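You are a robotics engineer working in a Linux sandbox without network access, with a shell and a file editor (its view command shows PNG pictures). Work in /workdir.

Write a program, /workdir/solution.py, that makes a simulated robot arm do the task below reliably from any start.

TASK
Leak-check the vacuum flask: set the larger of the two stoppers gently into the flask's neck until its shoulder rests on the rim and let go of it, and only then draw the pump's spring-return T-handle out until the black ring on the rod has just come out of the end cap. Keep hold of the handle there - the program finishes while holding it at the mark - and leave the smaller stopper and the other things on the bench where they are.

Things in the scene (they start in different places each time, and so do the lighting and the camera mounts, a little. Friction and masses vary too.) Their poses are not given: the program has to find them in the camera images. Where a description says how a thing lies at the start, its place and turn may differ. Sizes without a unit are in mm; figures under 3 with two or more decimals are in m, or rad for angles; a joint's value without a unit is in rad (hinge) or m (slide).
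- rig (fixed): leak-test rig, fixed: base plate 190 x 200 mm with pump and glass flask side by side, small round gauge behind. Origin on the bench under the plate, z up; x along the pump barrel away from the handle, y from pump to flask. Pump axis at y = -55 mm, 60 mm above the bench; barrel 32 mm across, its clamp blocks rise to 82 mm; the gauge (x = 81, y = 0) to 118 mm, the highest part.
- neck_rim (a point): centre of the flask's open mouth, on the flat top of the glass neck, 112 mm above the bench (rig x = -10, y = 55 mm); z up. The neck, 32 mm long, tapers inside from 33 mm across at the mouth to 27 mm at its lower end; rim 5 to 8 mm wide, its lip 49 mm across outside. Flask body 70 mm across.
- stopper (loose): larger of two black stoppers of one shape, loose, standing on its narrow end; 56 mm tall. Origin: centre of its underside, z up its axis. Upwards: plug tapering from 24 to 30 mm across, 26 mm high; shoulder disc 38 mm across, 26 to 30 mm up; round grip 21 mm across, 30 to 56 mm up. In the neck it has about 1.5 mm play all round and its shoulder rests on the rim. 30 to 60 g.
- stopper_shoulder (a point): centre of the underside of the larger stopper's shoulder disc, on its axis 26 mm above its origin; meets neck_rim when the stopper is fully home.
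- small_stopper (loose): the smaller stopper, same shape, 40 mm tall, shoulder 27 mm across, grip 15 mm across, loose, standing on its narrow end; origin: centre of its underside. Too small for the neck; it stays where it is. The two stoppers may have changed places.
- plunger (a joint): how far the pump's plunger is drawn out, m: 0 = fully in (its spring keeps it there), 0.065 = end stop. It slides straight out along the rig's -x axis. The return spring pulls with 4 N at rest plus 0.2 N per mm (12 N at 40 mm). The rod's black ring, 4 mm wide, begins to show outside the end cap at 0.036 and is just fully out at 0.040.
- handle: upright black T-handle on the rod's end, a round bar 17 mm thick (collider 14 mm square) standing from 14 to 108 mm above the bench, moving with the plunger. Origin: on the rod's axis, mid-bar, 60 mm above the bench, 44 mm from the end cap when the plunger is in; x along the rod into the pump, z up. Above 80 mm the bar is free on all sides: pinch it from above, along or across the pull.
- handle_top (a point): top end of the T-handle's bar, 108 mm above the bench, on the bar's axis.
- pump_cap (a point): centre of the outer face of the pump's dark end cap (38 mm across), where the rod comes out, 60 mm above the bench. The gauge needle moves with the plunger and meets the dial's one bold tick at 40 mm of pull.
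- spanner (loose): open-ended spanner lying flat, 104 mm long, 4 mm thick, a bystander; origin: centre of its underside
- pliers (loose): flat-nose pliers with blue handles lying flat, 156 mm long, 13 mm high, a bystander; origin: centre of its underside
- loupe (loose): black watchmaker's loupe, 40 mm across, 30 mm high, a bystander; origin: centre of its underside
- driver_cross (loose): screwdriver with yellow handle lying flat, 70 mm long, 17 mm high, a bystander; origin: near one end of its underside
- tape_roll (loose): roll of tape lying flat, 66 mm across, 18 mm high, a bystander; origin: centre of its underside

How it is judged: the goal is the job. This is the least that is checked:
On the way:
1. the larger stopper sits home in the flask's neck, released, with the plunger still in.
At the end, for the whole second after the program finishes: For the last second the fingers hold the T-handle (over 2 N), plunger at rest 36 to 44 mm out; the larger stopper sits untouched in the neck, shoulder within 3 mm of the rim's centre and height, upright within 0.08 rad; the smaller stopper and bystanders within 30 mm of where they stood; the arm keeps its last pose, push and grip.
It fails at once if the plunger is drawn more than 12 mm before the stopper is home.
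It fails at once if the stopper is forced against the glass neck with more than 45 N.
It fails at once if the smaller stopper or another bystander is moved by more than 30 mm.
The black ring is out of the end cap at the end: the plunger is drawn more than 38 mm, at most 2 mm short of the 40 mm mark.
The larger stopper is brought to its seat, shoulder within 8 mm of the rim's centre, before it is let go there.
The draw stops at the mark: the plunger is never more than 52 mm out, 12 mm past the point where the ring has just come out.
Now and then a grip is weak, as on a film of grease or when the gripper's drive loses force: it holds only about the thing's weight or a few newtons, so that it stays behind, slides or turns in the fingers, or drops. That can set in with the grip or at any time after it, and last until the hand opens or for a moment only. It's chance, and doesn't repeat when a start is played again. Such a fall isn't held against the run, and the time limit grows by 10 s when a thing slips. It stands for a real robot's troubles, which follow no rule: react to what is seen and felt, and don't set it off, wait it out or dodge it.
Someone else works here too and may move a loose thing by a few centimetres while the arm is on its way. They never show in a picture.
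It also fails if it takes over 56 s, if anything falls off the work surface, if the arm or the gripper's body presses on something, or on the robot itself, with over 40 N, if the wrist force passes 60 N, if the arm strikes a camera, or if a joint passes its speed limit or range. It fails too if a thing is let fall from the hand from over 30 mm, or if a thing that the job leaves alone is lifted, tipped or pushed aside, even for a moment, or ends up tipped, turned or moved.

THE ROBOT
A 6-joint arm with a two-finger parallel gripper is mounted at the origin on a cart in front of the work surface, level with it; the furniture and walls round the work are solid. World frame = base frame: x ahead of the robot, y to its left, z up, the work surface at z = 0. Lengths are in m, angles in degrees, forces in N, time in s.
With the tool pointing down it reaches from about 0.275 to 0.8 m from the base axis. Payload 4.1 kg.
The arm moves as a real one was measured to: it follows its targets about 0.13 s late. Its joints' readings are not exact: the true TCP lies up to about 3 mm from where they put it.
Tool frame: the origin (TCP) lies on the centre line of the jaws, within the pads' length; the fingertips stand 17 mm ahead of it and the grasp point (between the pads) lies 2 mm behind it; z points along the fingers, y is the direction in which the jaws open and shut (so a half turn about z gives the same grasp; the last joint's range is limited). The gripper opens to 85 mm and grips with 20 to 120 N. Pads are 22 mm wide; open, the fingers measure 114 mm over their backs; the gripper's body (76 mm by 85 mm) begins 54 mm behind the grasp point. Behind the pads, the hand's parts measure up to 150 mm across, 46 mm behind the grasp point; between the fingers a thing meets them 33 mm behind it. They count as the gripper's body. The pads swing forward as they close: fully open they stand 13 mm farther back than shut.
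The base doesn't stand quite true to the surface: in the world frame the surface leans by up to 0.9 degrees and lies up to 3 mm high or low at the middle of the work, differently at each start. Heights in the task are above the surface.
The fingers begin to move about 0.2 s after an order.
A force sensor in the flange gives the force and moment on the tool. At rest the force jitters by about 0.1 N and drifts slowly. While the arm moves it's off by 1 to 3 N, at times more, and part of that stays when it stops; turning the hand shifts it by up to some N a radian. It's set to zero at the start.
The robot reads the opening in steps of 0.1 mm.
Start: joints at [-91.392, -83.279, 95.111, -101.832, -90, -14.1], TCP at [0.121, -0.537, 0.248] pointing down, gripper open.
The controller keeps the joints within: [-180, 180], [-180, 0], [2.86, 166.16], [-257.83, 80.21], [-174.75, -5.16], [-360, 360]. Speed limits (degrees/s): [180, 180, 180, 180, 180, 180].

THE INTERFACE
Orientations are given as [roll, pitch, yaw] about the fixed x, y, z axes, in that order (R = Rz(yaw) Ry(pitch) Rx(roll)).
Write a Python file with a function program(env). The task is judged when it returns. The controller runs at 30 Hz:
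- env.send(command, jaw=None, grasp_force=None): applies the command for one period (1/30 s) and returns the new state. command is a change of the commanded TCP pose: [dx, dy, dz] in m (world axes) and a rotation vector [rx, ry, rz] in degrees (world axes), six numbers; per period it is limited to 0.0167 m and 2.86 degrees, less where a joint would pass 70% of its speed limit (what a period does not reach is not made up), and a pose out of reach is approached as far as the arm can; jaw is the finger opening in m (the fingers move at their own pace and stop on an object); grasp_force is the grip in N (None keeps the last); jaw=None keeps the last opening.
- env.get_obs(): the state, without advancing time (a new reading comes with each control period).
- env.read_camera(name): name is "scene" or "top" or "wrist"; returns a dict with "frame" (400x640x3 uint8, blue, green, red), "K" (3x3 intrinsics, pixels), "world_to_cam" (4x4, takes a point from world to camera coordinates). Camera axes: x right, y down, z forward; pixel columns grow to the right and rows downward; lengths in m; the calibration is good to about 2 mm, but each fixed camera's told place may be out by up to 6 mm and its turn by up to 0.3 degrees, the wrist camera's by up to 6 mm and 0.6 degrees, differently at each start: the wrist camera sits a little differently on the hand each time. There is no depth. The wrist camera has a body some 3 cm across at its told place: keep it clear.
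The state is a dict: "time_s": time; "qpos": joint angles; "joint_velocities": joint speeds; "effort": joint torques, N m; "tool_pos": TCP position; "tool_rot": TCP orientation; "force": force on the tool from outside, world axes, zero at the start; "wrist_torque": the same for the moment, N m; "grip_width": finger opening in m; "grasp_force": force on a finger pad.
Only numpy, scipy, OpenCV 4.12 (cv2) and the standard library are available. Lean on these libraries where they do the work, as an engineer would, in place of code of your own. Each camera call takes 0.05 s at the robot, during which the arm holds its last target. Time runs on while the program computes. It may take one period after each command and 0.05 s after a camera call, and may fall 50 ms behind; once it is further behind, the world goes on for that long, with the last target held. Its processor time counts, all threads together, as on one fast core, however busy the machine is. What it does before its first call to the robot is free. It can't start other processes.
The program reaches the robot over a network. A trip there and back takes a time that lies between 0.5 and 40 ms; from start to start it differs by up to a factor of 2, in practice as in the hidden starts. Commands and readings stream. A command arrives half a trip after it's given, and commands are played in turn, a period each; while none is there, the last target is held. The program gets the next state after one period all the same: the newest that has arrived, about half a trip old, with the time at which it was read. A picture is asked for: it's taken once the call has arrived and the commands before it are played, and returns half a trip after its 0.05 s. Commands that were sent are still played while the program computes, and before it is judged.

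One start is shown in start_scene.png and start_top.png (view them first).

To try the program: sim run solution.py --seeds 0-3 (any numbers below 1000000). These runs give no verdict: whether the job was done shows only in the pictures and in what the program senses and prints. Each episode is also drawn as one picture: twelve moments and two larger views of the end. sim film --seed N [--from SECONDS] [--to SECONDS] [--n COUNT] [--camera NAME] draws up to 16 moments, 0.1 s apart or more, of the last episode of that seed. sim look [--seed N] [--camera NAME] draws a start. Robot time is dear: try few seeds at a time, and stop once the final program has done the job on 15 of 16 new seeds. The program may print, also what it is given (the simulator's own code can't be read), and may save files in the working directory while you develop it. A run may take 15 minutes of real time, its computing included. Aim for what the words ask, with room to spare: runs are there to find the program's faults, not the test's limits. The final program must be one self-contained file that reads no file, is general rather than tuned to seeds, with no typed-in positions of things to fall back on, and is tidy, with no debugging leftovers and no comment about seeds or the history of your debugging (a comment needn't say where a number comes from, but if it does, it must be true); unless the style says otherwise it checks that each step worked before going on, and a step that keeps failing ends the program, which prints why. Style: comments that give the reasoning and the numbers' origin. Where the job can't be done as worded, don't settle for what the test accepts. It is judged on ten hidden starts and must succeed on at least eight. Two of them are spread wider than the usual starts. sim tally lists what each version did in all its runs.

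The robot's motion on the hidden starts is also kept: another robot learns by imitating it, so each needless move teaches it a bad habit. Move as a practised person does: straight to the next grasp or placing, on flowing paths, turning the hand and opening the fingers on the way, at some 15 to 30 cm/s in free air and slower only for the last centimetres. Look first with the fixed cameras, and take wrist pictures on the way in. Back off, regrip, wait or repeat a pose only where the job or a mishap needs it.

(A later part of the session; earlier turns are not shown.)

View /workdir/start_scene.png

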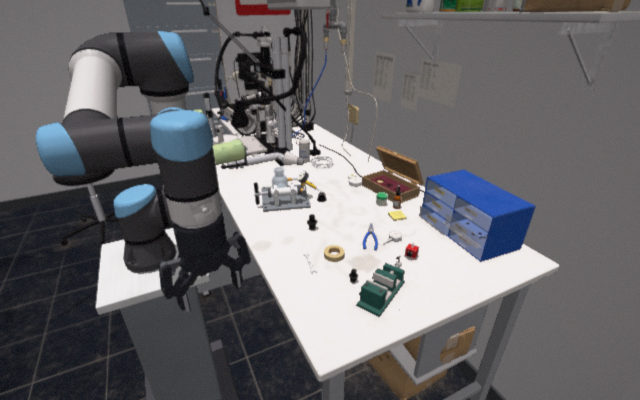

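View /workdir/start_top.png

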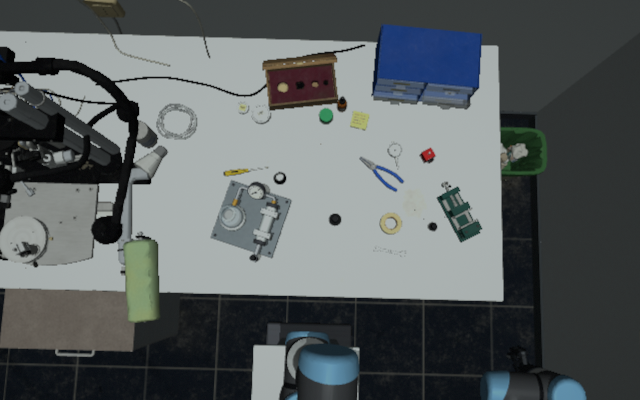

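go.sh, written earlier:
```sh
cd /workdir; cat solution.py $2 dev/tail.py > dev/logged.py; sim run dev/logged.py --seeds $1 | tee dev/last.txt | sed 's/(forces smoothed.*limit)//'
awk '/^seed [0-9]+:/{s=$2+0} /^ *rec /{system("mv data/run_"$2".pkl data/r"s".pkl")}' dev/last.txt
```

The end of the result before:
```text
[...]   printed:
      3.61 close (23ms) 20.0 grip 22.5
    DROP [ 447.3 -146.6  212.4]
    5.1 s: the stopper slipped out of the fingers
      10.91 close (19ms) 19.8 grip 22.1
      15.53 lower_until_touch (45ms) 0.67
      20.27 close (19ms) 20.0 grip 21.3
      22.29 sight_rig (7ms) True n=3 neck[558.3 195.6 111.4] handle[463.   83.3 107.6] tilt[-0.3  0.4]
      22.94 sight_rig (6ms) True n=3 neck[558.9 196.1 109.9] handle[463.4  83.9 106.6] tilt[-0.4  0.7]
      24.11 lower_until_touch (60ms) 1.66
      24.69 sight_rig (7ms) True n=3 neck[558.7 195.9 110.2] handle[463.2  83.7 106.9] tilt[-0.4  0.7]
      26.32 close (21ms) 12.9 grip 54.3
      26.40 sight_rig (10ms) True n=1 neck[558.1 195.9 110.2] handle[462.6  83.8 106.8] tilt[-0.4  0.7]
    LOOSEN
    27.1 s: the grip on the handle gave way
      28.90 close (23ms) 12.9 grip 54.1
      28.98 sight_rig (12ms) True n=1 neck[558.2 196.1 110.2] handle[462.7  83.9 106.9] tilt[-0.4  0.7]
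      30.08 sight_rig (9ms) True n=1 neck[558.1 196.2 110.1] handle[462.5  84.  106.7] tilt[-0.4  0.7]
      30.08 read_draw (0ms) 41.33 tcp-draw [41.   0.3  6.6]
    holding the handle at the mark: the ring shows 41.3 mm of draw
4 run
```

```bash
cd /workdir; python3 dev/tr.py 18 17.1 18.4 3; python3 - <<'E'
import pickle
ev=[e[1] for e in pickle.load(open('data/r19.pkl','rb')) if e[0]=='send'];o=ev[-1];print(o['tool_pos'],o['tool_rot'],o['qpos'])
E
PYTHONPATH=dev python3 - <<'E'
from ed import *
between("        # The wrist, about 0.26 m","        if not poses:","""        poses = [pose for pose in poses if within_reach(pose) and clearance(pose, bulk) > 0]
""")
rep("def clearance(",'''def within_reach(pose):
    """Whether the arm can hold a pose with its wrist joints well off the bench."""
    wrist = backed(pose, WRIST_BACK)[:3]
    ahead = hand_frame(pose)[:3, 2]
    # The next joint is 0.1 m from the wrist and swings down as the hand points outwards.
    outwards = np.arctan2(ahead[:2] @ unit(wrist[:2]), -ahead[2])
    lowest = wrist[2] - 0.1 * max(np.sin(outwards), 0)
    # A low wrist must also stay short of the tall things at the back of the bench.
    return lowest > 0.14 and 0.27 < np.linalg.norm(wrist[:2]) < (0.82 if lowest > 0.2 else 0.72)


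def clearance(''')
rep("[80, 10, -125, 25]]) * MM","[80, 10, -125, 25],\n                        [0, 0, -WRIST_BACK / MM, 70]]) * MM  # fingers, body, flange, camera, wrist")
rep("FINGERTIP = 17 * MM\n","FINGERTIP = 17 * MM\nWRIST_BACK = 0.26      # roughly, from the TCP to the wrist joints\n")
rep("""        return self.roomiest([self.grasp_pose(yaw, lean) for lean in (-40, -30, -20, -10)])""","""        half = np.degrees(np.arccos(self.stopper.axis[2])) / 2
        return self.roomiest([self.grasp_pose(yaw, less - half) for less in (0, 7, 14, 25)])""")
E
sed "s/int(self.stopper.shoulder\[0\]\*1e6)%24+10/14/; s/_st\['t'\]==12/_st['t']==-1/" dev/x_drop.py > dev/x_drop2.py
bash dev/go.sh 19,21,22 dev/x_drop2.py | grep -v 'rec \|fit_st\|sight_rig'
```

```text
17.11 [ 508.6 -227.4   53. ] [0.3 1.1 3.2] 20.0 21.4
17.21 [ 508.5 -227.4   53.5] [ 0.5  0.6 -1. ] 20.4 10.1
17.31 [ 508.3 -227.2   59.8] [-0.4 -0.5 -1.6] 20.7 3.3
17.41 [ 508.8 -227.4   67.8] [ 1.1 -0.1 -0.2] 19.2 21.2
17.51 [ 508.6 -227.3   69.6] [ 1.1  0.6 -0.8] 19.2 19.9
17.61 [ 508.6 -227.4   69.6] [ 0.2  0.9 -0.5] 19.2 19.9
17.71 [ 508.5 -227.4   69.2] [ 0.9  0.5 -0.3] 19.2 19.9
17.81 [ 508.5 -227.4   68.4] [ 0.9  0.8 -0.2] 19.2 19.9
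17.91 [ 508.5 -227.4   67.5] [ 1.7  0.6 -0.5] 19.2 19.9
18.01 [ 508.7 -227.6   66.9] [-1.1  1.1 11.4] 19.2 20.9
18.11 [ 508.8 -227.7   67. ] [-1.5  0.9  8. ] 19.2 20.6
18.21 [ 508.7 -227.6   67.1] [-0.3  0.5  3.2] 19.2 20.2
18.31 [ 508.6 -227.5   67. ] [0.6 0.1 0.1] 27.5 0.0
[ 0.56492892 -0.29047088  0.12126357] [-162.71464603   82.88622181 -149.29798234] [ -64.24598675  -41.79612524  118.97629044 -228.29113736  -14.16764199
  149.7296855 ]
seed 19: ran (15.18 s, 0.17 s of it while the program computed)
  peaks : {'wrist_N': 15.57, 'joint_speed': 0.26}
  printed:
      4.00 close (26ms) 20.0 grip 22.6
    4.2 s: the grip on the stopper is weak
    DROP [ 575.5 -303.7   66.3]
      4.97 lower_until_touch (37ms) 13.9
      5.90 close (16ms) 20.0 grip 22.5
      10.22 lower_until_touch (81ms) -0.21
      12.52 close (26ms) 12.7 grip 53.9
      13.81 read_draw (0ms) 41.62 tcp-draw [40.5  0.5  4.7]
    holding the handle at the mark: the ring shows 41.6 mm of draw
seed 21: ran (28.67 s, 0.37 s of it while the program computed)
  peaks : {'wrist_N': 29.24, 'joint_speed': 0.47}
  printed:
      3.66 close (22ms) 20.0 grip 21.7
    DROP [ 406.2 -205.4  112.6]
    4.6 s: the stopper slipped out of the fingers
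    8.5 s: the hand bumped into something
      11.39 close (22ms) 19.8 grip 23.5
      15.72 lower_until_touch (63ms) -1.49
      19.62 close (28ms) 20.0 grip 23.0
      23.73 lower_until_touch (65ms) 1.19
      25.99 close (26ms) 12.9 grip 54.3
      27.29 read_draw (0ms) 41.08 tcp-draw [40.8  0.4  5.7]
    holding the handle at the mark: the ring shows 41.1 mm of draw
seed 22: ran (10.51 s, 0.26 s of it while the program computed)
  peaks : {'wrist_N': 3.74, 'joint_speed': 0.42}
  printed:
      4.33 close (25ms) 20.0 grip 21.9
    DROP [ 647.6 -181.7  107.4]
    5.2 s: the stopper slipped out of the fingers
      9.18 close (20ms) 19.8 grip 22.3
    stopped: the stopper is out of reach or too close to the rig for the hand
seed 19 drawn, picture: /workdir/pics/film_42_19.png
seed 21 drawn, picture: /workdir/pics/film_42_21.png
seed 22 drawn, picture: /workdir/pics/film_42_22.png
3 run
```

```bash
cd /workdir; sed -n '/^seed 21:/,/15.72/p;/^seed 22:/,$p' dev/last.txt | cut -c1-120; python3 dev/tr.py 22; cp pics/b.png pics/c.png; python3 dev/tr.py 21 8.2 8.8 1; python3 -c "
import cv2,numpy as np
cv2.imwrite('pics/a.png',np.vstack([cv2.imread('pics/b.png')[320:1280],cv2.imread('pics/c.png')[320:960]]))"
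```

View /workdir/pics/a.png

```text
seed 21: ran (28.67 s, 0.37 s of it while the program computed)
  peaks (forces smoothed over 0.04 s; joint_speed as a share of its limit): {'wrist_N': 29.24, 'joint_speed': 0.47}
  printed:
      2.37 fit_stopper (7ms) 1.00 [ 404.6 -208.2   32. ] d[-0.4 -1.5  6. ] ax[ 0.   0.  57.3]
      2.73 fit_stopper (7ms) 0.99 [ 404.7 -208.4   32.3] d[ 0.1 -0.3  0.3] ax[ 0.   0.  57.3]
      3.66 close (22ms) 20.0 grip 21.7
    DROP [ 406.2 -205.4  112.6]
    4.6 s: the stopper slipped out of the fingers
      5.16 fit_stopper (8ms) 0.73 [496.6 -96.   24.3] d[-1.1 -0.7  5.3] ax[ 51.7 -15.5  19.2]
      5.16 fit_stopper (9ms) 0.93 [497.2 -95.5  21. ] d[ 0.1 -0.8  2. ] ax[ 55.5  -9.9 -10.2]
      5.16 fit_stopper (7ms) 0.50 [498.8 -99.7  25.3] d[-0.9 -2.9  6.3] ax[-51.7  15.2 -19.5]
      5.16 fit_stopper (11ms) 0.39 [499.8 -97.7  20.7] d[ 0.7 -3.1  1.7] ax[-54.9   9.1  13.8]
      5.42 fit_stopper (12ms) 0.97 [493.3 -81.3  23.5] d[ 0.1 -0.4  2.5] ax[ 54.  -14.1  13.1]
      5.42 fit_stopper (12ms) 0.75 [494.4 -80.7  19.8] d[ 1.2 -0.4 -1.1] ax[ 55.1  -7.9 -13.7]
      5.68 fit_stopper (8ms) 1.00 [493.3 -81.2  23.4] d[ 0.5 -0.2 -0.1] ax[ 53.5 -14.2  14.9]
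      5.68 fit_stopper (12ms) 0.76 [494.2 -80.6  20.3] d[ 1.6 -0.3 -3.3] ax[ 55.3  -8.2 -12.4]
      7.74 fit_stopper (12ms) 0.99 [493.9 -79.7  22.2] d[-0.  -0.3 -1.2] ax[ 53.6 -14.   14.6]
      7.74 fit_stopper (13ms) 0.73 [493.3 -79.5  22.5] d[-0.6 -0.1 -0.9] ax[ 54.6 -15.3  -8. ]
      8.13 fit_stopper (7ms) 0.98 [494.  -79.7  22. ] d[ 0.  -0.3 -0.2] ax[ 53.7 -14.1  14.2]
      8.13 fit_stopper (7ms) 0.61 [493.4 -79.4  24.2] d[-0.2  0.1  2. ] ax[ 53.6 -15.6 -12.8]
    8.5 s: the hand bumped into something
      9.01 fit_stopper (11ms) 0.47 [494.1 -79.5  23.6] d[0.3 0.1 4.6] ax[ 52.  -17.4 -16.5]
      9.01 fit_stopper (7ms) 0.99 [494.2 -79.8  22.2] d[ 0.2 -0.1  3.2] ax[ 53.7 -14.1  14.2]
      9.01 fit_stopper (7ms) 0.38 [496.8 -80.5  22.5] d[1.  0.1 3.5] ax[-50.7  15.5  21.7]
      9.01 fit_stopper (7ms) 0.37 [496.8 -81.1  25. ] d[ 1.  -0.2  6. ] ax[-51.6  18.5 -16.6]
      9.28 fit_stopper (11ms) 0.99 [494.2 -79.8  22.2] d[ 0.   0.3 -0. ] ax[ 53.7 -14.1  14.2]
      9.28 fit_stopper (7ms) 0.52 [493.8 -79.9  26.7] d[0.1 0.1 4.5] ax[ 53.1 -13.6 -16.7]
      10.20 fit_stopper (11ms) 0.99 [494.3 -79.8  21.8] d[-0.   0.2 -0.4] ax[ 53.6 -14.1  14.4]
      10.20 fit_stopper (14ms) 0.45 [494.4 -79.9  18.2] d[-1.3  0.4 -4. ] ax[ 53.8 -15.  -12.6]
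      10.59 fit_stopper (8ms) 1.00 [494.2 -79.9  21.7] d[ 0.1  0.2 -0. ] ax[ 53.6 -14.1  14.4]
      10.59 fit_stopper (12ms) 0.45 [494.3 -80.   18.2] d[-1.2  0.5 -3.5] ax[ 54.3 -15.2 -10. ]
      11.39 close (22ms) 19.8 grip 23.5
      14.48 fit_stopper (10ms) 1.00 [ 407.1 -209.    46.3] d[ 2.4 -0.6 -0.9] ax[-0.2  0.  57.3]
      15.72 lower_until_touch (63ms) -1.49
seed 22: ran (10.51 s, 0.26 s of it while the program computed)
  peaks (forces smoothed over 0.04 s; joint_speed as a share of its limit): {'wrist_N': 3.74, 'joint_speed': 0.42}
  printed:
      3.01 fit_stopper (7ms) 1.00 [ 647.9 -183.5   24.8] d[-0.4  0.9 -1.2] ax[ 0.   0.  57.3]
      3.39 fit_stopper (8ms) 0.98 [ 647.9 -183.4   25. ] d[-0.1  0.5  0.3] ax[ 0.   0.  57.3]
      4.33 close (25ms) 20.0 grip 21.9
    DROP [ 647.6 -181.7  107.4]
    5.2 s: the stopper slipped out of the fingers
      5.67 fit_stopper (7ms) 0.39 [689.1 -94.2  31.8] d[-2.9 -2.2  5.8] ax[ 0.   0.  57.3]
      5.79 fit_stopper (8ms) 1.00 [699.1 -85.4  14.5] d[ 1.4  1.4 -4.5] ax[ 40.7  36.  -18.2]
      5.79 fit_stopper (9ms) 0.52 [700.9 -84.1  14.7] d[ 2.3  2.3 -4.3] ax[-42.9 -33.   18.8]
      5.79 fit_stopper (8ms) 0.59 [698.8 -85.8  10.6] d[ 1.2  1.3 -8.4] ax[41.8 36.7 13.8]
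      5.79 fit_stopper (10ms) 0.39 [702.5 -86.4  16.8] d[ 3.5  0.1 -2.2] ax[-41.  -35.3 -18.9]
      6.05 fit_stopper (8ms) 0.96 [687.1 -94.3  17.4] d[-0.2  0.1  2.9] ax[41.6 36.7 14.4]
      6.05 fit_stopper (11ms) 0.76 [687.7 -93.7  17.5] d[-0.3  0.1  2.9] ax[ 42.   36.7 -13.2]
      6.30 fit_stopper (8ms) 0.96 [687.  -94.3  17.6] d[0.3 0.2 0.1] ax[41.6 36.7 14.4]
      6.30 fit_stopper (11ms) 0.74 [687.7 -93.7  17.5] d[0.5 0.6 0. ] ax[ 42.   36.7 -13.2]
      7.99 fit_stopper (11ms) 0.93 [686.8 -93.7  17.1] d[ 0.2 -0.2 -0.5] ax[41.6 36.5 14.9]
      7.99 fit_stopper (18ms) 0.58 [686.1 -94.3  18.8] d[-0.5 -0.4  1.3] ax[43.2 36.9 -7.1]
      8.38 fit_stopper (8ms) 0.98 [686.7 -93.6  17. ] d[ 0.2 -0.1 -0. ] ax[41.5 36.4 15.3]
      8.38 fit_stopper (15ms) 0.56 [686.  -94.3  18.3] d[-0.5 -0.6  1.2] ax[43.3 37.1 -5.6]
      9.18 close (20ms) 19.8 grip 22.3
    stopped: the stopper is out of reach or too close to the rig for the hand
    rec 78c204
seed 19 drawn, picture: /workdir/pics/film_42_19.png
seed 21 drawn, picture: /workdir/pics/film_42_21.png
seed 22 drawn, picture: /workdir/pics/film_42_22.png
3 run
8.20 [534.4 -90.9  71.1] [ 0.1 -1.3 -0.7] 34.9 0.0
8.23 [534.4 -90.8  69.5] [-0.  -1.8  0.6] 34.9 0.0
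8.27 [534.3 -90.6  67.7] [ 0.4 -1.1  1.2] 34.9 0.0
8.30 [534.  -90.5  65.2] [ 0.2 -1.3  1. ] 34.9 0.0
8.33 [533.5 -90.3  62.4] [-0.1 -2.1 -0.5] 34.9 0.0
8.37 [532.7 -90.   59.3] [-0.1 -2.6 -0.1] 34.9 0.0
8.40 [531.9 -89.7  56.1] [ 0.5 -1.8  0.6] 34.9 0.0
8.43 [530.8 -89.4  53. ] [ 1.1 -1.  11.3] 34.9 5.4
8.47 [530.3 -89.3  50.8] [ 4.1  5.4 60.5] 35.1 24.4
8.50 [529.4 -89.1  48. ] [-0.8 -3.1  0.5] 34.9 0.0
8.53 [527.8 -88.6  44.6] [-1.3 -1.2  1.1] 34.9 0.0
8.57 [526.6 -88.2  42.5] [-1.2 -0.9 -4. ] 34.9 0.0
8.60 [526.6 -88.1  43.1] [-1.6 -1.8 -2.1] 34.9 0.0
8.63 [527.7 -88.5  45.3] [-1.  -1.4 -1. ] 34.9 0.0
8.67 [528.9 -88.9  47.3] [-0.6 -1.8 -0.3] 34.9 0.0
8.70 [529.6 -89.1  48.8] [-0.1 -2.  -0.1] 34.9 0.0
8.73 [529.9 -89.2  49.6] [-1.7 -1.2 -0.7] 34.9 0.0
8.77 [530.1 -89.3  50.1] [-0.9 -1.3 -0.2] 37.4 0.0
8.80 [530.2 -89.3  50.4] [-1.3 -1.6 -0. ] 42.2 0.0
```

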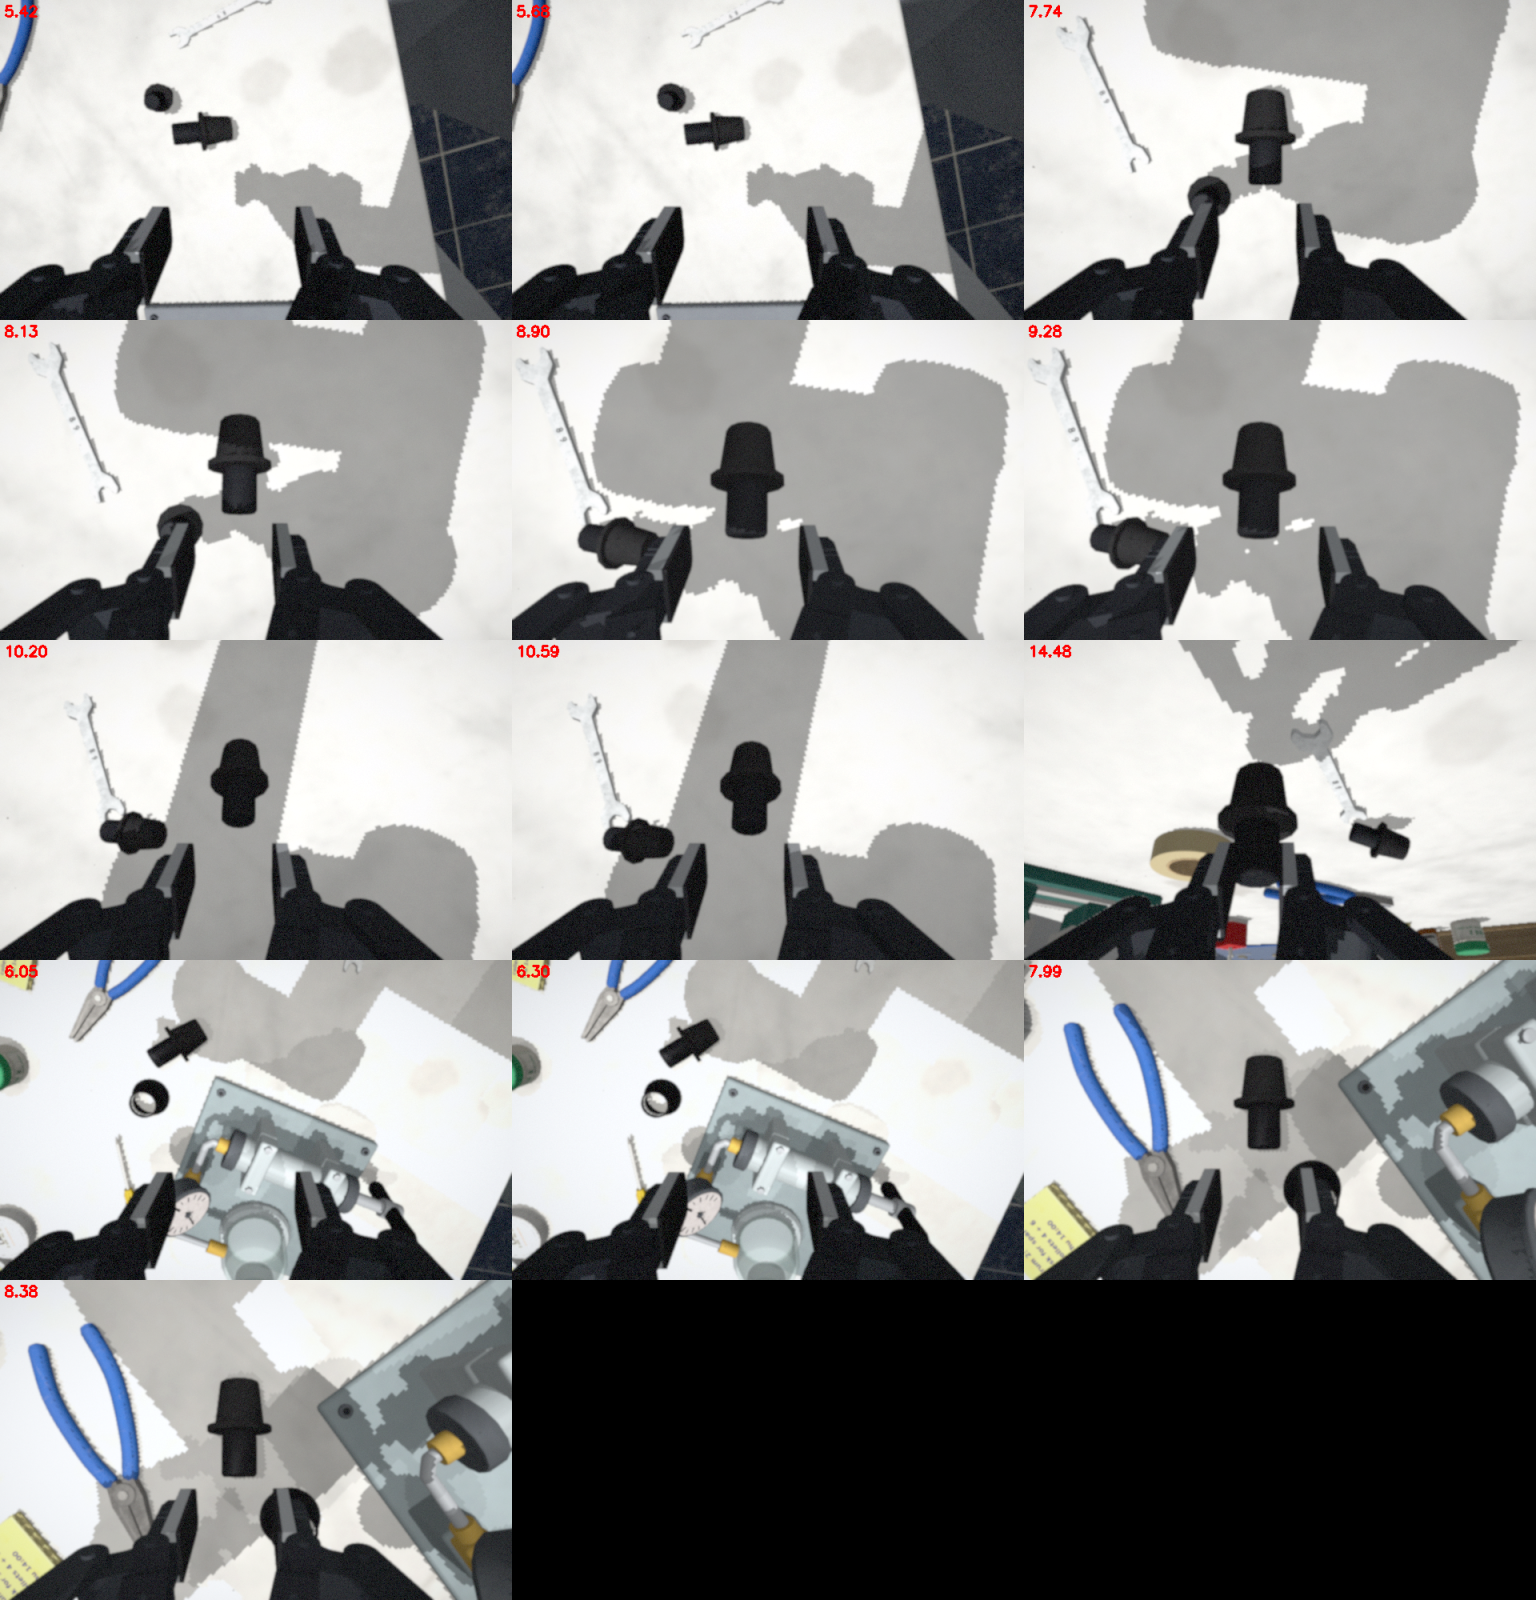

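```bash
cd /workdir; PYTHONPATH=dev python3 - <<'E'
from ed import *
between("def clearance(","    centres = apply",'''def clearance(pose, jaw, cylinders):
    """Least gap between upright cylinders and the hand, taken as balls (x, y, z, radius)."""
    fingers = [[0, side * y, z, r] for side in (-1, 1)
               for y, z, r in ((jaw / MM / 2 + 3, 6, 11), (jaw / MM / 2 + 6, -18, 12), (50, -50, 22))]
    body, flange, camera, wrist = [0, 0, -90, 45], [0, 0, -160, 50], [80, 10, -125, 25], [0, 0, -WRIST_BACK / MM, 70]
    balls = np.array([*fingers, body, flange, camera, wrist]) * MM
''')
rep("within_reach(pose) and clearance(pose, bulk) > 0","within_reach(pose) and clearance(pose, jaw, bulk) > 0")
rep("min(clearance(p, bulk), clearance(p, self.clutter), 12 * MM)","min(clearance(p, jaw, np.r_[bulk, self.clutter]), 12 * MM)")
rep("        bulk = np.c_","        jaw = max(self.arm.jaw, GRIP_WIDTH)\n        bulk = np.c_")
rep("GRIP_WIDTH + 14 * MM","GRIP_WIDTH + 9 * MM")
between("    def placing_pose","        pose = np.r_[0, 0, 0, yaw, lean]",'''    def placing_pose(self, shoulder, yaw, slack=0):
        """Hand pose that holds the stopper upright with its shoulder at a point.

        The stopper may tilt by `slack` degrees to spare the hand a lean of over 40.
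        """
        lean = np.degrees(np.arctan2(-self.held.axis[0], -self.held.axis[2]))
        lean -= np.clip(lean - 40, 0, slack)
''')
between("        goal = self.roomiest([self.placing_pose","        hover = shifted",'''        slack = 12  # its 24 mm foot and 25 mm high centre of mass right it from up to 25 degrees
        yaws = [yaw_of(heading(arm.target[3] + turn), near=self.work_yaw())
                for turn in sorted(range(-160, 181, 20), key=abs)]
        goal = self.roomiest([self.placing_pose(self.free_spot, yaw, slack) for yaw in yaws])
''')
rep("self.placing_pose(self.free_spot, goal[3]), 5 * MM)","self.placing_pose(self.free_spot, goal[3], slack), 6 * MM)")
rep("""        arm.release(STOPPER_JAW)
        arm.move(backed(arm.target, 60 * MM), end_speed=0.15)
""","""        arm.release(STOPPER_JAW)
        arm.move(backed(arm.target, 60 * MM), end_speed=0.15)
        self.stopper = Stopper(self.free_spot, UP)
""")
E
sed -n '/^class LeakCheck/,$p' solution.py; bash dev/go.sh 22,23 dev/x_drop2.py | grep -v 'rec \|fit_st\|sight_rig'
```

```text
class LeakCheck:
    def __init__(self, env):
        self.env = env
        top, scene = View(env.read_camera("top")), View(env.read_camera("scene"))
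        self.survey = Survey(env, find_rig(top))
        things = dark_things(top, 14)
        self.stopper = find_standing_stopper(top, scene, things)
        self.others = things[np.linalg.norm(things - self.stopper.shoulder[:2], axis=1) > 25 * MM]
        self.clutter = find_clutter(top, self.stopper)
        self.free_spot = self.stopper.shoulder  # where the stopper is known to have room to stand
        self.held = None                        # the stopper in the hand's frame
        self.arm = Arm(env)

    def run(self):
        for attempt in range(TRIES):
            try:
                if attempt:
                    self.find_stopper_again()
                    if self.is_home(self.stopper):
                        break
                self.pick_stopper()
                if not is_upright(self.stopper):
                    self.stand_stopper_up()
                    self.pick_stopper()
                self.carry_to_neck()
                self.seat_stopper()
                break
            except Mishap as mishap:
                print(f"{self.arm.state['time_s']:.1f} s: {mishap}")
        else:
            raise GiveUp(f"the stopper isn't home after {TRIES} tries")
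        for _ in range(TRIES):
            try:
                self.grip_handle()
                self.draw_to_mark()
                return
            except Mishap as mishap:
                print(f"{self.arm.state['time_s']:.1f} s: {mishap}")
                self.let_handle_back()
        raise GiveUp(f"the handle isn't held at the mark after {TRIES} tries")

    # ---- places

    def on_rig(self, point):
        return apply(self.survey.rig, point)

    def work_yaw(self):
        """Jaws along the pump, camera on the pump's side: one heading serves the whole job."""
        return yaw_of(-self.survey.rig[:3, 1], near=-90)

    def roomiest(self, poses):
        """The first of the poses that leaves the hand 12 mm of room, else the one with most."""
        jaw = max(self.arm.jaw, GRIP_WIDTH)
        bulk = np.c_[self.on_rig(RIG_BULK[:, :3] * [1, 1, 0])[:, :2], RIG_BULK[:, 2:]]
        poses = [pose for pose in poses if within_reach(pose) and clearance(pose, jaw, bulk) > 0]
        if not poses:
            raise GiveUp("the stopper is out of reach or too close to the rig for the hand")
        return max(poses, key=lambda p: min(clearance(p, jaw, np.r_[bulk, self.clutter]), 12 * MM))

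    def grasp_pose(self, yaw, lean):
        """Pads on the stopper's grip, 6 mm off its disc and at least 4 mm off the bench."""
        shoulder, axis = self.stopper
        if not is_upright(self.stopper):
            yaw = yaw_of(-axis, near=yaw)
        across, _, ahead = hand_frame([0, 0, 0, yaw, lean])[:3, :3].T

        def pad_reach(direction):
            return FINGERTIP * abs(ahead @ direction) + PAD_HALF * abs(across @ direction)

        tcp = shoulder + (DISC_THICKNESS + 6 * MM + pad_reach(axis)) * axis
        if not is_upright(self.stopper):
            floor = stopper_parts(self.stopper)[..., 2].min()
            sideways = unit(UP - axis[2] * axis)
            tcp = tcp + sideways * max(0, floor + 4 * MM + pad_reach(UP) - tcp[2]) / sideways[2]
        return np.r_[tcp, yaw, lean]

    def choose_grasp(self):
        yaw = self.work_yaw()
        if is_upright(self.stopper):
            return self.roomiest([self.grasp_pose(yaw + turn, 0) for turn in (0, 20, -20, 40, -40, 60, -60, 90)])
        # Leaning over the grip's end shares the turn that rights it between picking and placing.
        half = np.degrees(np.arccos(self.stopper.axis[2])) / 2
        return self.roomiest([self.grasp_pose(yaw, less - half) for less in (0, 7, 14, 25)])

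    def placing_pose(self, shoulder, yaw, slack=0):
        """Hand pose that holds the stopper upright with its shoulder at a point.

        The stopper may tilt by `slack` degrees to spare the hand a lean of over 40.
        """
        lean = np.degrees(np.arctan2(-self.held.axis[0], -self.held.axis[2]))
        lean -= np.clip(lean - 40, 0, slack)
        pose = np.r_[0, 0, 0, yaw, lean]
        return shifted(pose, shoulder - apply(hand_frame(pose), self.held.shoulder))

    def is_home(self, stopper):
        # A picture tells height less well than place; a stopper that isn't in the neck is far higher.
        off = stopper.shoulder - self.on_rig(NECK)
        return is_upright(stopper) and np.linalg.norm(off[:2]) < 4 * MM and abs(off[2]) < 6 * MM

    # ---- picking the stopper

    def sight_stopper(self, view, reach=70 * MM):
        """Update the stopper from a wrist view; returns how far it is from where it was thought."""
        before = self.stopper
        if is_upright(before):
            guesses, turns = [before], ()
        else:
            guesses, turns = lying(before.shoulder, [yaw_of(before.axis)]), rolling_turns(before)
        agreement, stopper = max((fit_stopper(view, match_stopper(view, guess, reach)[1], ANY_SHIFT, turns)
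                                  for guess in guesses), key=lambda fit: fit[0])
        if agreement < 0.55 or abs(stopper.shoulder[2] - before.shoulder[2]) > 20 * MM:
            return None
        self.stopper = stopper
        return np.linalg.norm((stopper.shoulder - before.shoulder)[:2])

    def pick_stopper(self):
        arm = self.arm
        # A fallen stopper tends to come to rest against other things, so open less for it.
        arm.jaw = STOPPER_JAW if is_upright(self.stopper) else GRIP_WIDTH + 9 * MM
        grasp = self.choose_grasp()
        # Come in along the fingers.  The arm trails its target by a few centimetres, so both
        # pictures are taken on the move, with the fingertips still above the stopper.
        far = np.linalg.norm(arm.target[:3] - grasp[:3])
        swing = backed(grasp, min(0.16, 0.05 + 0.4 * far))
        leaning = abs(arm.target[4]) + abs(grasp[4]) > 5
        arm.move(swing, swing, backed(grasp, 65 * MM), end_speed=0.16)
        if leaning:
            arm.make_up_shortfall()
        if self.sight_stopper(self.survey.look()) is not None:
            grasp = self.choose_grasp()
        for _ in range(TRIES):
            arm.move(backed(grasp, 45 * MM), backed(grasp, 28 * MM), speed=0.16, end_speed=0.08)
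            moved = self.sight_stopper(self.survey.look())
            if moved is None:
                raise Mishap("the stopper is not where it was seen")
            grasp = self.grasp_pose(*grasp[3:]) if moved < 8 * MM else self.choose_grasp()
            if moved < 8 * MM:
                break
        else:
            raise Mishap("the stopper keeps moving")
        arm.move(backed(grasp, 15 * MM), grasp, speed=0.1, watch=self.bump_guard())
        self.close_on("stopper", GRIP_WIDTH, STOPPER_SQUEEZE)
        if is_upright(self.stopper) and self.stopper.shoulder[2] < 2 * PLUG_LENGTH:
            self.free_spot = self.stopper.shoulder
        # The jaws centre the stopper between them; otherwise it stays as it was seen.
        shoulder, axis = carried(np.linalg.inv(hand_frame(grasp)), self.stopper)
        self.held = Stopper(shoulder * [1, 0, 1], unit(axis * [1, 0, 1]))

    def bump_guard(self):
        """A watch that stops the arm when it meets something; 15 N is well over the noise."""
        rest = self.arm.force(8)

        def watch():
            if np.linalg.norm(self.arm.force(1) - rest) > 15:
                self.arm.halt()
                raise Mishap("the hand bumped into something")
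        return watch

    def close_on(self, name, width, squeeze):
        opening = self.arm.close(squeeze)
        if abs(opening - width) > 4 * MM:
            raise Mishap(f"the fingers closed to {opening / MM:.1f} mm, which is not the {name}")

    # ---- carrying and seating it

    def watch_stopper(self):
        if self.arm.state["grip_width"] < GRIP_WIDTH - 5 * MM:
            raise Mishap("the stopper slipped out of the fingers")
        here = np.r_[self.arm.position, self.arm.command[3:]]
        self.stopper = carried(hand_frame(here), self.held)

    def sight_held(self, view):
        """Follow a slide or turn of the stopper in the fingers."""
        across, jaws, ahead = view.hand[:3, :3].T
        agreement, seen = fit_stopper(view, carried(view.hand, self.held),
                                      (0.5 * MM * across, 8 * MM * ahead), (0.1 * jaws,), (16, 6, 2))
        seen = carried(np.linalg.inv(view.hand), seen)
        moved = np.linalg.norm(seen.shoulder - self.held.shoulder - PLUG_LENGTH * (seen.axis - self.held.axis))
        # Little of the outline shows past the fingers, so under 2 mm at the tip is only noise.
        if agreement > 0.6 and moved > 2 * MM:
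            self.held = seen

    def gate_pose(self, gap=15 * MM):
        """The stopper upright with its tip `gap` above the neck."""
        return self.placing_pose(self.on_rig(NECK) + (PLUG_LENGTH + gap) * UP, self.work_yaw())

    def lift_off(self, path):
        """Start along the path and return the rest of it.

        If the pads' force fades while the stopper is still all but on the bench, a fresh
        grip there and then is quicker and safer than waiting for it to slip.
        """
        arm, grasp = self.arm, self.arm.target
        for _ in range(TRIES):
            for done, pose in enumerate(path, 1):
                arm.follow([pose], self.watch_stopper)
                if arm.position[2] > grasp[2] + 5 * MM or done == len(path):
                    return path[done:]
                if arm.state["grasp_force"] < 0.4 * STOPPER_SQUEEZE:
                    break
            print(f"{arm.state['time_s']:.1f} s: the grip on the stopper is weak")
            # Back down by feel, since the stopper may have slid and been caught again lower.
            arm.halt(arm.command)
            self.lower_until_touch(grasp, creep=arm.target[2] - grasp[2], beyond=0)
            arm.release(GRIP_WIDTH + 8 * MM)
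            arm.move(grasp)
            self.close_on("stopper", GRIP_WIDTH, STOPPER_SQUEEZE)
        raise GiveUp("the gripper won't hold the stopper")

    def carry_to_neck(self):
        """One arc up and over the rig, corrected by a picture on the way."""
        arm, planned = self.arm, self.gate_pose()
        far = np.linalg.norm(planned[:2] - arm.target[:2])
        crest = shifted(planned, min(55 * MM, far) * UP)  # takes the tip well over the 118 mm gauge
        lift = np.r_[arm.target[:2], crest[2], arm.target[3:]]
        path = self.lift_off(arm.path(lift, lift, crest, crest, planned, end_speed=0.05))
        # From about 10 cm short of the neck the camera has most of the plate in view.
        while len(path) > 8 and np.linalg.norm(arm.position[:2] - planned[:2]) > 0.105:
            arm.follow(path[:1], self.watch_stopper)
            path = path[1:]
        view = self.survey.look()
        self.survey.sight_rig(view)
        self.sight_held(view)
        correction = np.linspace(0, 1, len(path))[:, None] * (self.gate_pose() - planned)
        arm.follow(path + correction, self.watch_stopper)
        if self.survey.sightings:  # on down a little, so that the next picture is free of sideways blur
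            arm.move(self.gate_pose(7 * MM), speed=LOWERING, end_speed=LOWERING, watch=self.watch_stopper)

    def line_up(self):
        """Last look at rig and stopper; what is left of the error is taken out on the way down."""
        for _ in range(TRIES):
            view = self.survey.look()
            sighted = self.survey.sight_rig(view)
            self.sight_held(view)
            error = self.gate_pose() - self.arm.target
            if sighted and np.linalg.norm(error[:2]) < 4 * MM and error[2] < 16 * MM and abs(error[4]) < 5:
                return
            if not sighted:
                self.view_rig_from_above(self.watch_stopper)
            self.arm.move(self.gate_pose(), watch=self.watch_stopper)
        raise GiveUp("the stopper can't be lined up with the neck")

    def view_rig_from_above(self, watch=None):
        """Start the rig's survey afresh from where the whole plate is in the picture."""
        self.arm.move(np.r_[self.on_rig(np.array([0, 0.03, 0.28])), self.work_yaw(), 0], watch=watch)
        self.arm.settle(watch)
        self.survey.sightings.clear()
        if not self.survey.sight_rig(self.survey.look()):
            raise GiveUp("the wrist camera can't find the rig's marks")

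    def lower_until_touch(self, goal, creep, beyond=10 * MM):
        """Lower the stopper by feel, creeping from `creep` above `goal` to `beyond` below it.

        The default covers a weak grip, which slides 6 mm before the fingertips meet the disc.
        Returns the height above the goal at which it touched, or None if it never did.
        """
        arm = self.arm
        history = deque(arm.forces, 14)
        given_way = np.zeros(3)
        over = shifted(goal, 0.9 * (arm.target[2] - goal[2]) * UP)
        # Contact builds some 15 N per mm, so a touch at 10 mm/s is stopped at about 13 N.
        for poses, speed in (([over, over, shifted(goal, creep * UP)], LOWERING),
                             ([shifted(goal, -beyond * UP)], 0.01)):
            for pose in arm.path(*poses, speed=speed, end_speed=0.01):
                arm.follow([shifted(pose, given_way)], self.watch_stopper)
                # The sensor's offset wanders on the move, so compare with a moment ago.
                push = arm.force(1) - np.median(list(history)[:-3], axis=0)
                history.append(arm.force(1))
                if np.linalg.norm(push[:2]) > max(5, push[2]):  # the neck's wall
                    given_way[:2] += 0.3 * MM * unit(push[:2])
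                if push[2] > max(5, np.linalg.norm(push[:2])) or np.linalg.norm(push) > 20:
                    arm.halt()
                    return arm.position[2] - goal[2]
        return None

    def seat_stopper(self):
        arm = self.arm
        for _ in range(TRIES):
            self.line_up()
            touch = self.lower_until_touch(self.placing_pose(self.on_rig(NECK), arm.target[3]), 3 * MM)
            if touch is not None and touch < 4 * MM:
                break
            # An early touch or none: a stopper that slid in the fingers may be home all the same.
            view = self.survey.look()
            self.sight_held(view)
            if self.is_home(carried(view.hand, self.held)):
                break
            arm.move(self.gate_pose(), speed=0.1, watch=self.watch_stopper)
        else:
            raise GiveUp("the stopper won't go into the neck")
        arm.release(HANDLE_JAW)
        arm.move(backed(arm.target, 45 * MM), end_speed=0.15)
        view = self.survey.look()
        self.survey.sight_rig(view)
        self.stopper = Stopper(self.on_rig(NECK), UP)
        if self.sight_stopper(view, 10 * MM) is None or not self.is_home(self.stopper):
            raise Mishap("the stopper is not seen home in the neck")

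    # ---- after a mishap

    def floor_at(self, place):
        """Height of what a thing would rest on: the rig's plate or the bench."""
        local = apply(np.linalg.inv(self.survey.rig), np.r_[place[:2], 0]) - PLATE_CENTRE
        return self.survey.rig[2, 3] + PLATE_CENTRE[2] * np.all(np.abs(local[:2]) < PLATE_HALF)

    def new_dark_things(self, view, count):
        """Dark things that weren't there at the start, nearest to the stopper's last place first."""
        places = [place for place in dark_things(view, count)
                  if np.all(np.linalg.norm(self.others - place, axis=1) > 20 * MM)]
        return sorted(places, key=lambda place: np.linalg.norm(place - self.stopper.shoulder[:2]))

    def search(self, view):
        """Look for the stopper anywhere in a wrist view: in the neck, standing or lying."""
        def accept(guesses, turns):
            found = []
            for likeness, guess in sorted((match_stopper(view, g, 15 * MM) for g in guesses),
                                          key=lambda match: -match[0])[:4]:
                if likeness > 0.7:
                    agreement, stopper = fit_stopper(view, guess, ANY_SHIFT, turns(guess))
                    # The smaller stopper has the same shape, but would seem far below the bench.
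                    if agreement > 0.65 and abs(stopper.shoulder[2] - guess.shoulder[2]) < 18 * MM:
                        found.append((agreement, stopper))
            if found:
                self.stopper = max(found, key=lambda f: f[0])[1]
            return bool(found)

        if accept([Stopper(self.on_rig(NECK), UP)], lambda _: 0.15 * np.eye(3)[:2]):
            return True
        return any(accept([standing(place, self.floor_at(place))], lambda _: ())
                   or accept(lying(np.r_[place, self.floor_at(place) + DISC_RADIUS]), rolling_turns)
                   for place in self.new_dark_things(view, 8))

    def hints(self):
        """Up to three places where a fixed camera sees something new that looks like the stopper."""
        found = []
        for name in ("top", "scene"):
            view = View(self.env.read_camera(name))
            for place in self.new_dark_things(view, 20)[:8]:
                guesses = [standing(place)] + lying(np.r_[place, DISC_RADIUS], range(0, 360, 45))
                found.append((max(match_stopper(view, g, 10 * MM)[0] for g in guesses), place))
        return [place for likeness, place in sorted(found, key=lambda f: -f[0])[:3] if likeness > 0.75]

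    def find_stopper_again(self):
        """Look from here, then from higher up, then wherever the fixed cameras hint."""
        arm = self.arm
        arm.release(STOPPER_JAW)

        def search_from(place, height):
            over = np.r_[place[:2], height, self.work_yaw(), 0]
            rise = np.r_[arm.target[:2], height, arm.target[3:]]
            arm.move(rise, rise, over)
            arm.settle()
            return self.search(self.survey.look())

        if not (self.search(self.survey.look()) or search_from(arm.target, 0.26)
                or any(search_from(place, 0.22) for place in self.hints())):
            raise GiveUp("the stopper can't be found again")
        # A stopper on its side may still be rolling.
        for _ in range(12):
            if is_upright(self.stopper):
                return
            arm.follow([arm.target] * 5)
            view = self.survey.look()
            moved = self.sight_stopper(view)
            if moved is None:
                self.search(view)
            elif moved < 2 * MM:
                return

    def stand_stopper_up(self):
        """Right a stopper that was picked off its side, and set it down for the usual grasp."""
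        arm = self.arm
        slack = 12  # its 24 mm foot and 25 mm high centre of mass right it from up to 25 degrees
        yaws = [yaw_of(heading(arm.target[3] + turn), near=self.work_yaw())
                for turn in sorted(range(-160, 181, 20), key=abs)]
        goal = self.roomiest([self.placing_pose(self.free_spot, yaw, slack) for yaw in yaws])
        hover = shifted(goal, 15 * MM * UP)
        height = hover[2] + min(0.17, 0.04 + np.linalg.norm(goal[:2] - arm.target[:2]))
        lift, crest = (np.r_[pose[:2], height, pose[3:]] for pose in (arm.target, hover))
        arm.move(lift, lift, crest, crest, hover, speed=0.2, watch=self.watch_stopper)
        arm.make_up_shortfall()
        self.sight_held(self.survey.look())
        if self.lower_until_touch(self.placing_pose(self.free_spot, goal[3], slack), 6 * MM) is None:
            raise GiveUp("the bench isn't felt under the stopper")
        arm.release(STOPPER_JAW)
        arm.move(backed(arm.target, 60 * MM), end_speed=0.15)
        self.stopper = Stopper(self.free_spot, UP)

    # ---- the pump

    def handle_pose(self, draw):
        """Fingertips 84 mm above the bench: the most of the bar that is free on all sides."""
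        return np.r_[self.on_rig(HANDLE_TOP - [draw, 0, 7 * MM]), self.work_yaw(), 0]

    def drawn_pose(self, draw):
        """The present pose slid along the rod, so that the grip puts no side load on it."""
        rod = self.survey.rig[:3, 0]
        return shifted(self.arm.target, rod * (rod @ (self.handle_pose(draw) - self.arm.target)[:3]))

    def grip_handle(self):
        """Pinch the bar along the pull, so that a finger bears the spring and friction needn't."""
        arm = self.arm
        arm.jaw = HANDLE_JAW
        grasp = self.handle_pose(HANDLE_LEAD)
        if arm.target[2] > grasp[2] + 30 * MM:  # otherwise the fingers are round the bar already
            above = np.r_[grasp[:2], arm.target[2], grasp[3:]]
            arm.move(above, above, backed(grasp, 30 * MM), end_speed=0.13)
            arm.move(grasp, speed=0.13, watch=self.bump_guard())
        self.close_on("handle", BAR_WIDTH, HANDLE_SQUEEZE)
        self.survey.sight_rig(self.survey.look(), needed=1)  # only the screw beside the cap is in view

    def watch_handle(self):
        state = self.arm.state
        if abs(state["grip_width"] - BAR_WIDTH) > 4 * MM or state["grasp_force"] < 0.4 * HANDLE_SQUEEZE:
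            raise Mishap("the grip on the handle gave way")

    def draw_to_mark(self):
        arm = self.arm
        goal = self.drawn_pose(DRAW + MM)  # the arm gives about 1 mm under the spring's 12 N
        for _ in range(TRIES):
            arm.move(goal, speed=0.07, end_speed=0.01, watch=self.watch_handle)
            arm.settle(self.watch_handle)
            view = self.survey.look()
            self.survey.sight_rig(view, needed=1)
            draw = self.survey.read_draw(view)
            arm.follow([arm.target], self.watch_handle)
            by_hand = HANDLE_TOP[0] - apply(np.linalg.inv(self.survey.rig), view.hand[:3, 3])[0]
            if draw is None or abs(draw - by_hand) > 3 * MM:
                raise Mishap("the black ring is not seen where the hand has drawn it")
            if abs(draw - DRAW) < DRAW - RING_OUT:
                print(f"holding the handle at the mark: the ring shows {draw / MM:.1f} mm of draw")
                return
            goal = shifted(goal, (draw - DRAW) * self.survey.rig[:3, 0])
        raise Mishap("the ring doesn't come to rest at the mark")

    def let_handle_back(self):
        """Ease the plunger home before letting go, so that it doesn't snap back."""
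        arm = self.arm
        if arm.jaw == 0:
            arm.move(self.drawn_pose(HANDLE_LEAD), speed=0.07)
            arm.settle()
            arm.release(HANDLE_JAW)
        else:  # bumped on the way in
            arm.move(backed(arm.target, 60 * MM), end_speed=0.15)
            self.view_rig_from_above()


def program(env):
    try:
        LeakCheck(env).run()
    except GiveUp as reason:
        print(f"stopped: {reason}")
seed 22: ran (25.5 s, 0.29 s of it while the program computed)
  peaks : {'wrist_N': 14.7, 'joint_speed': 0.58}
  printed:
      4.35 close (28ms) 20.0 grip 21.9
    DROP [ 647.6 -181.7  107.4]
    5.2 s: the stopper slipped out of the fingers
      9.21 close (19ms) 19.8 grip 22.2
      13.09 lower_until_touch (55ms) 1.67
      17.20 close (27ms) 20.0 grip 21.6
      20.68 lower_until_touch (69ms) 0.42
      22.89 close (23ms) 12.9 grip 54.2
      24.13 read_draw (0ms) 41.25 tcp-draw [40.7  0.4  5.6]
    holding the handle at the mark: the ring shows 41.3 mm of draw
seed 23: ran (24.88 s, 0.25 s of it while the program computed)
  peaks : {'wrist_N': 13.17, 'joint_speed': 0.44}
  printed:
      4.23 close (26ms) 20.0 grip 22.1
    DROP [ 591.3 -124.9  112.4]
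    5.1 s: the stopper slipped out of the fingers
      9.09 close (20ms) 19.8 grip 22.5
      12.91 lower_until_touch (55ms) 0.9
      16.61 close (28ms) 20.0 grip 21.2
      20.07 lower_until_touch (67ms) 0.61
      22.28 close (24ms) 12.9 grip 54.2
      23.52 read_draw (0ms) 41.39 tcp-draw [41.   0.2  5.7]
    holding the handle at the mark: the ring shows 41.4 mm of draw
seed 22 drawn, picture: /workdir/pics/film_44_22.png
seed 23 drawn, picture: /workdir/pics/film_44_23.png
2 run
```

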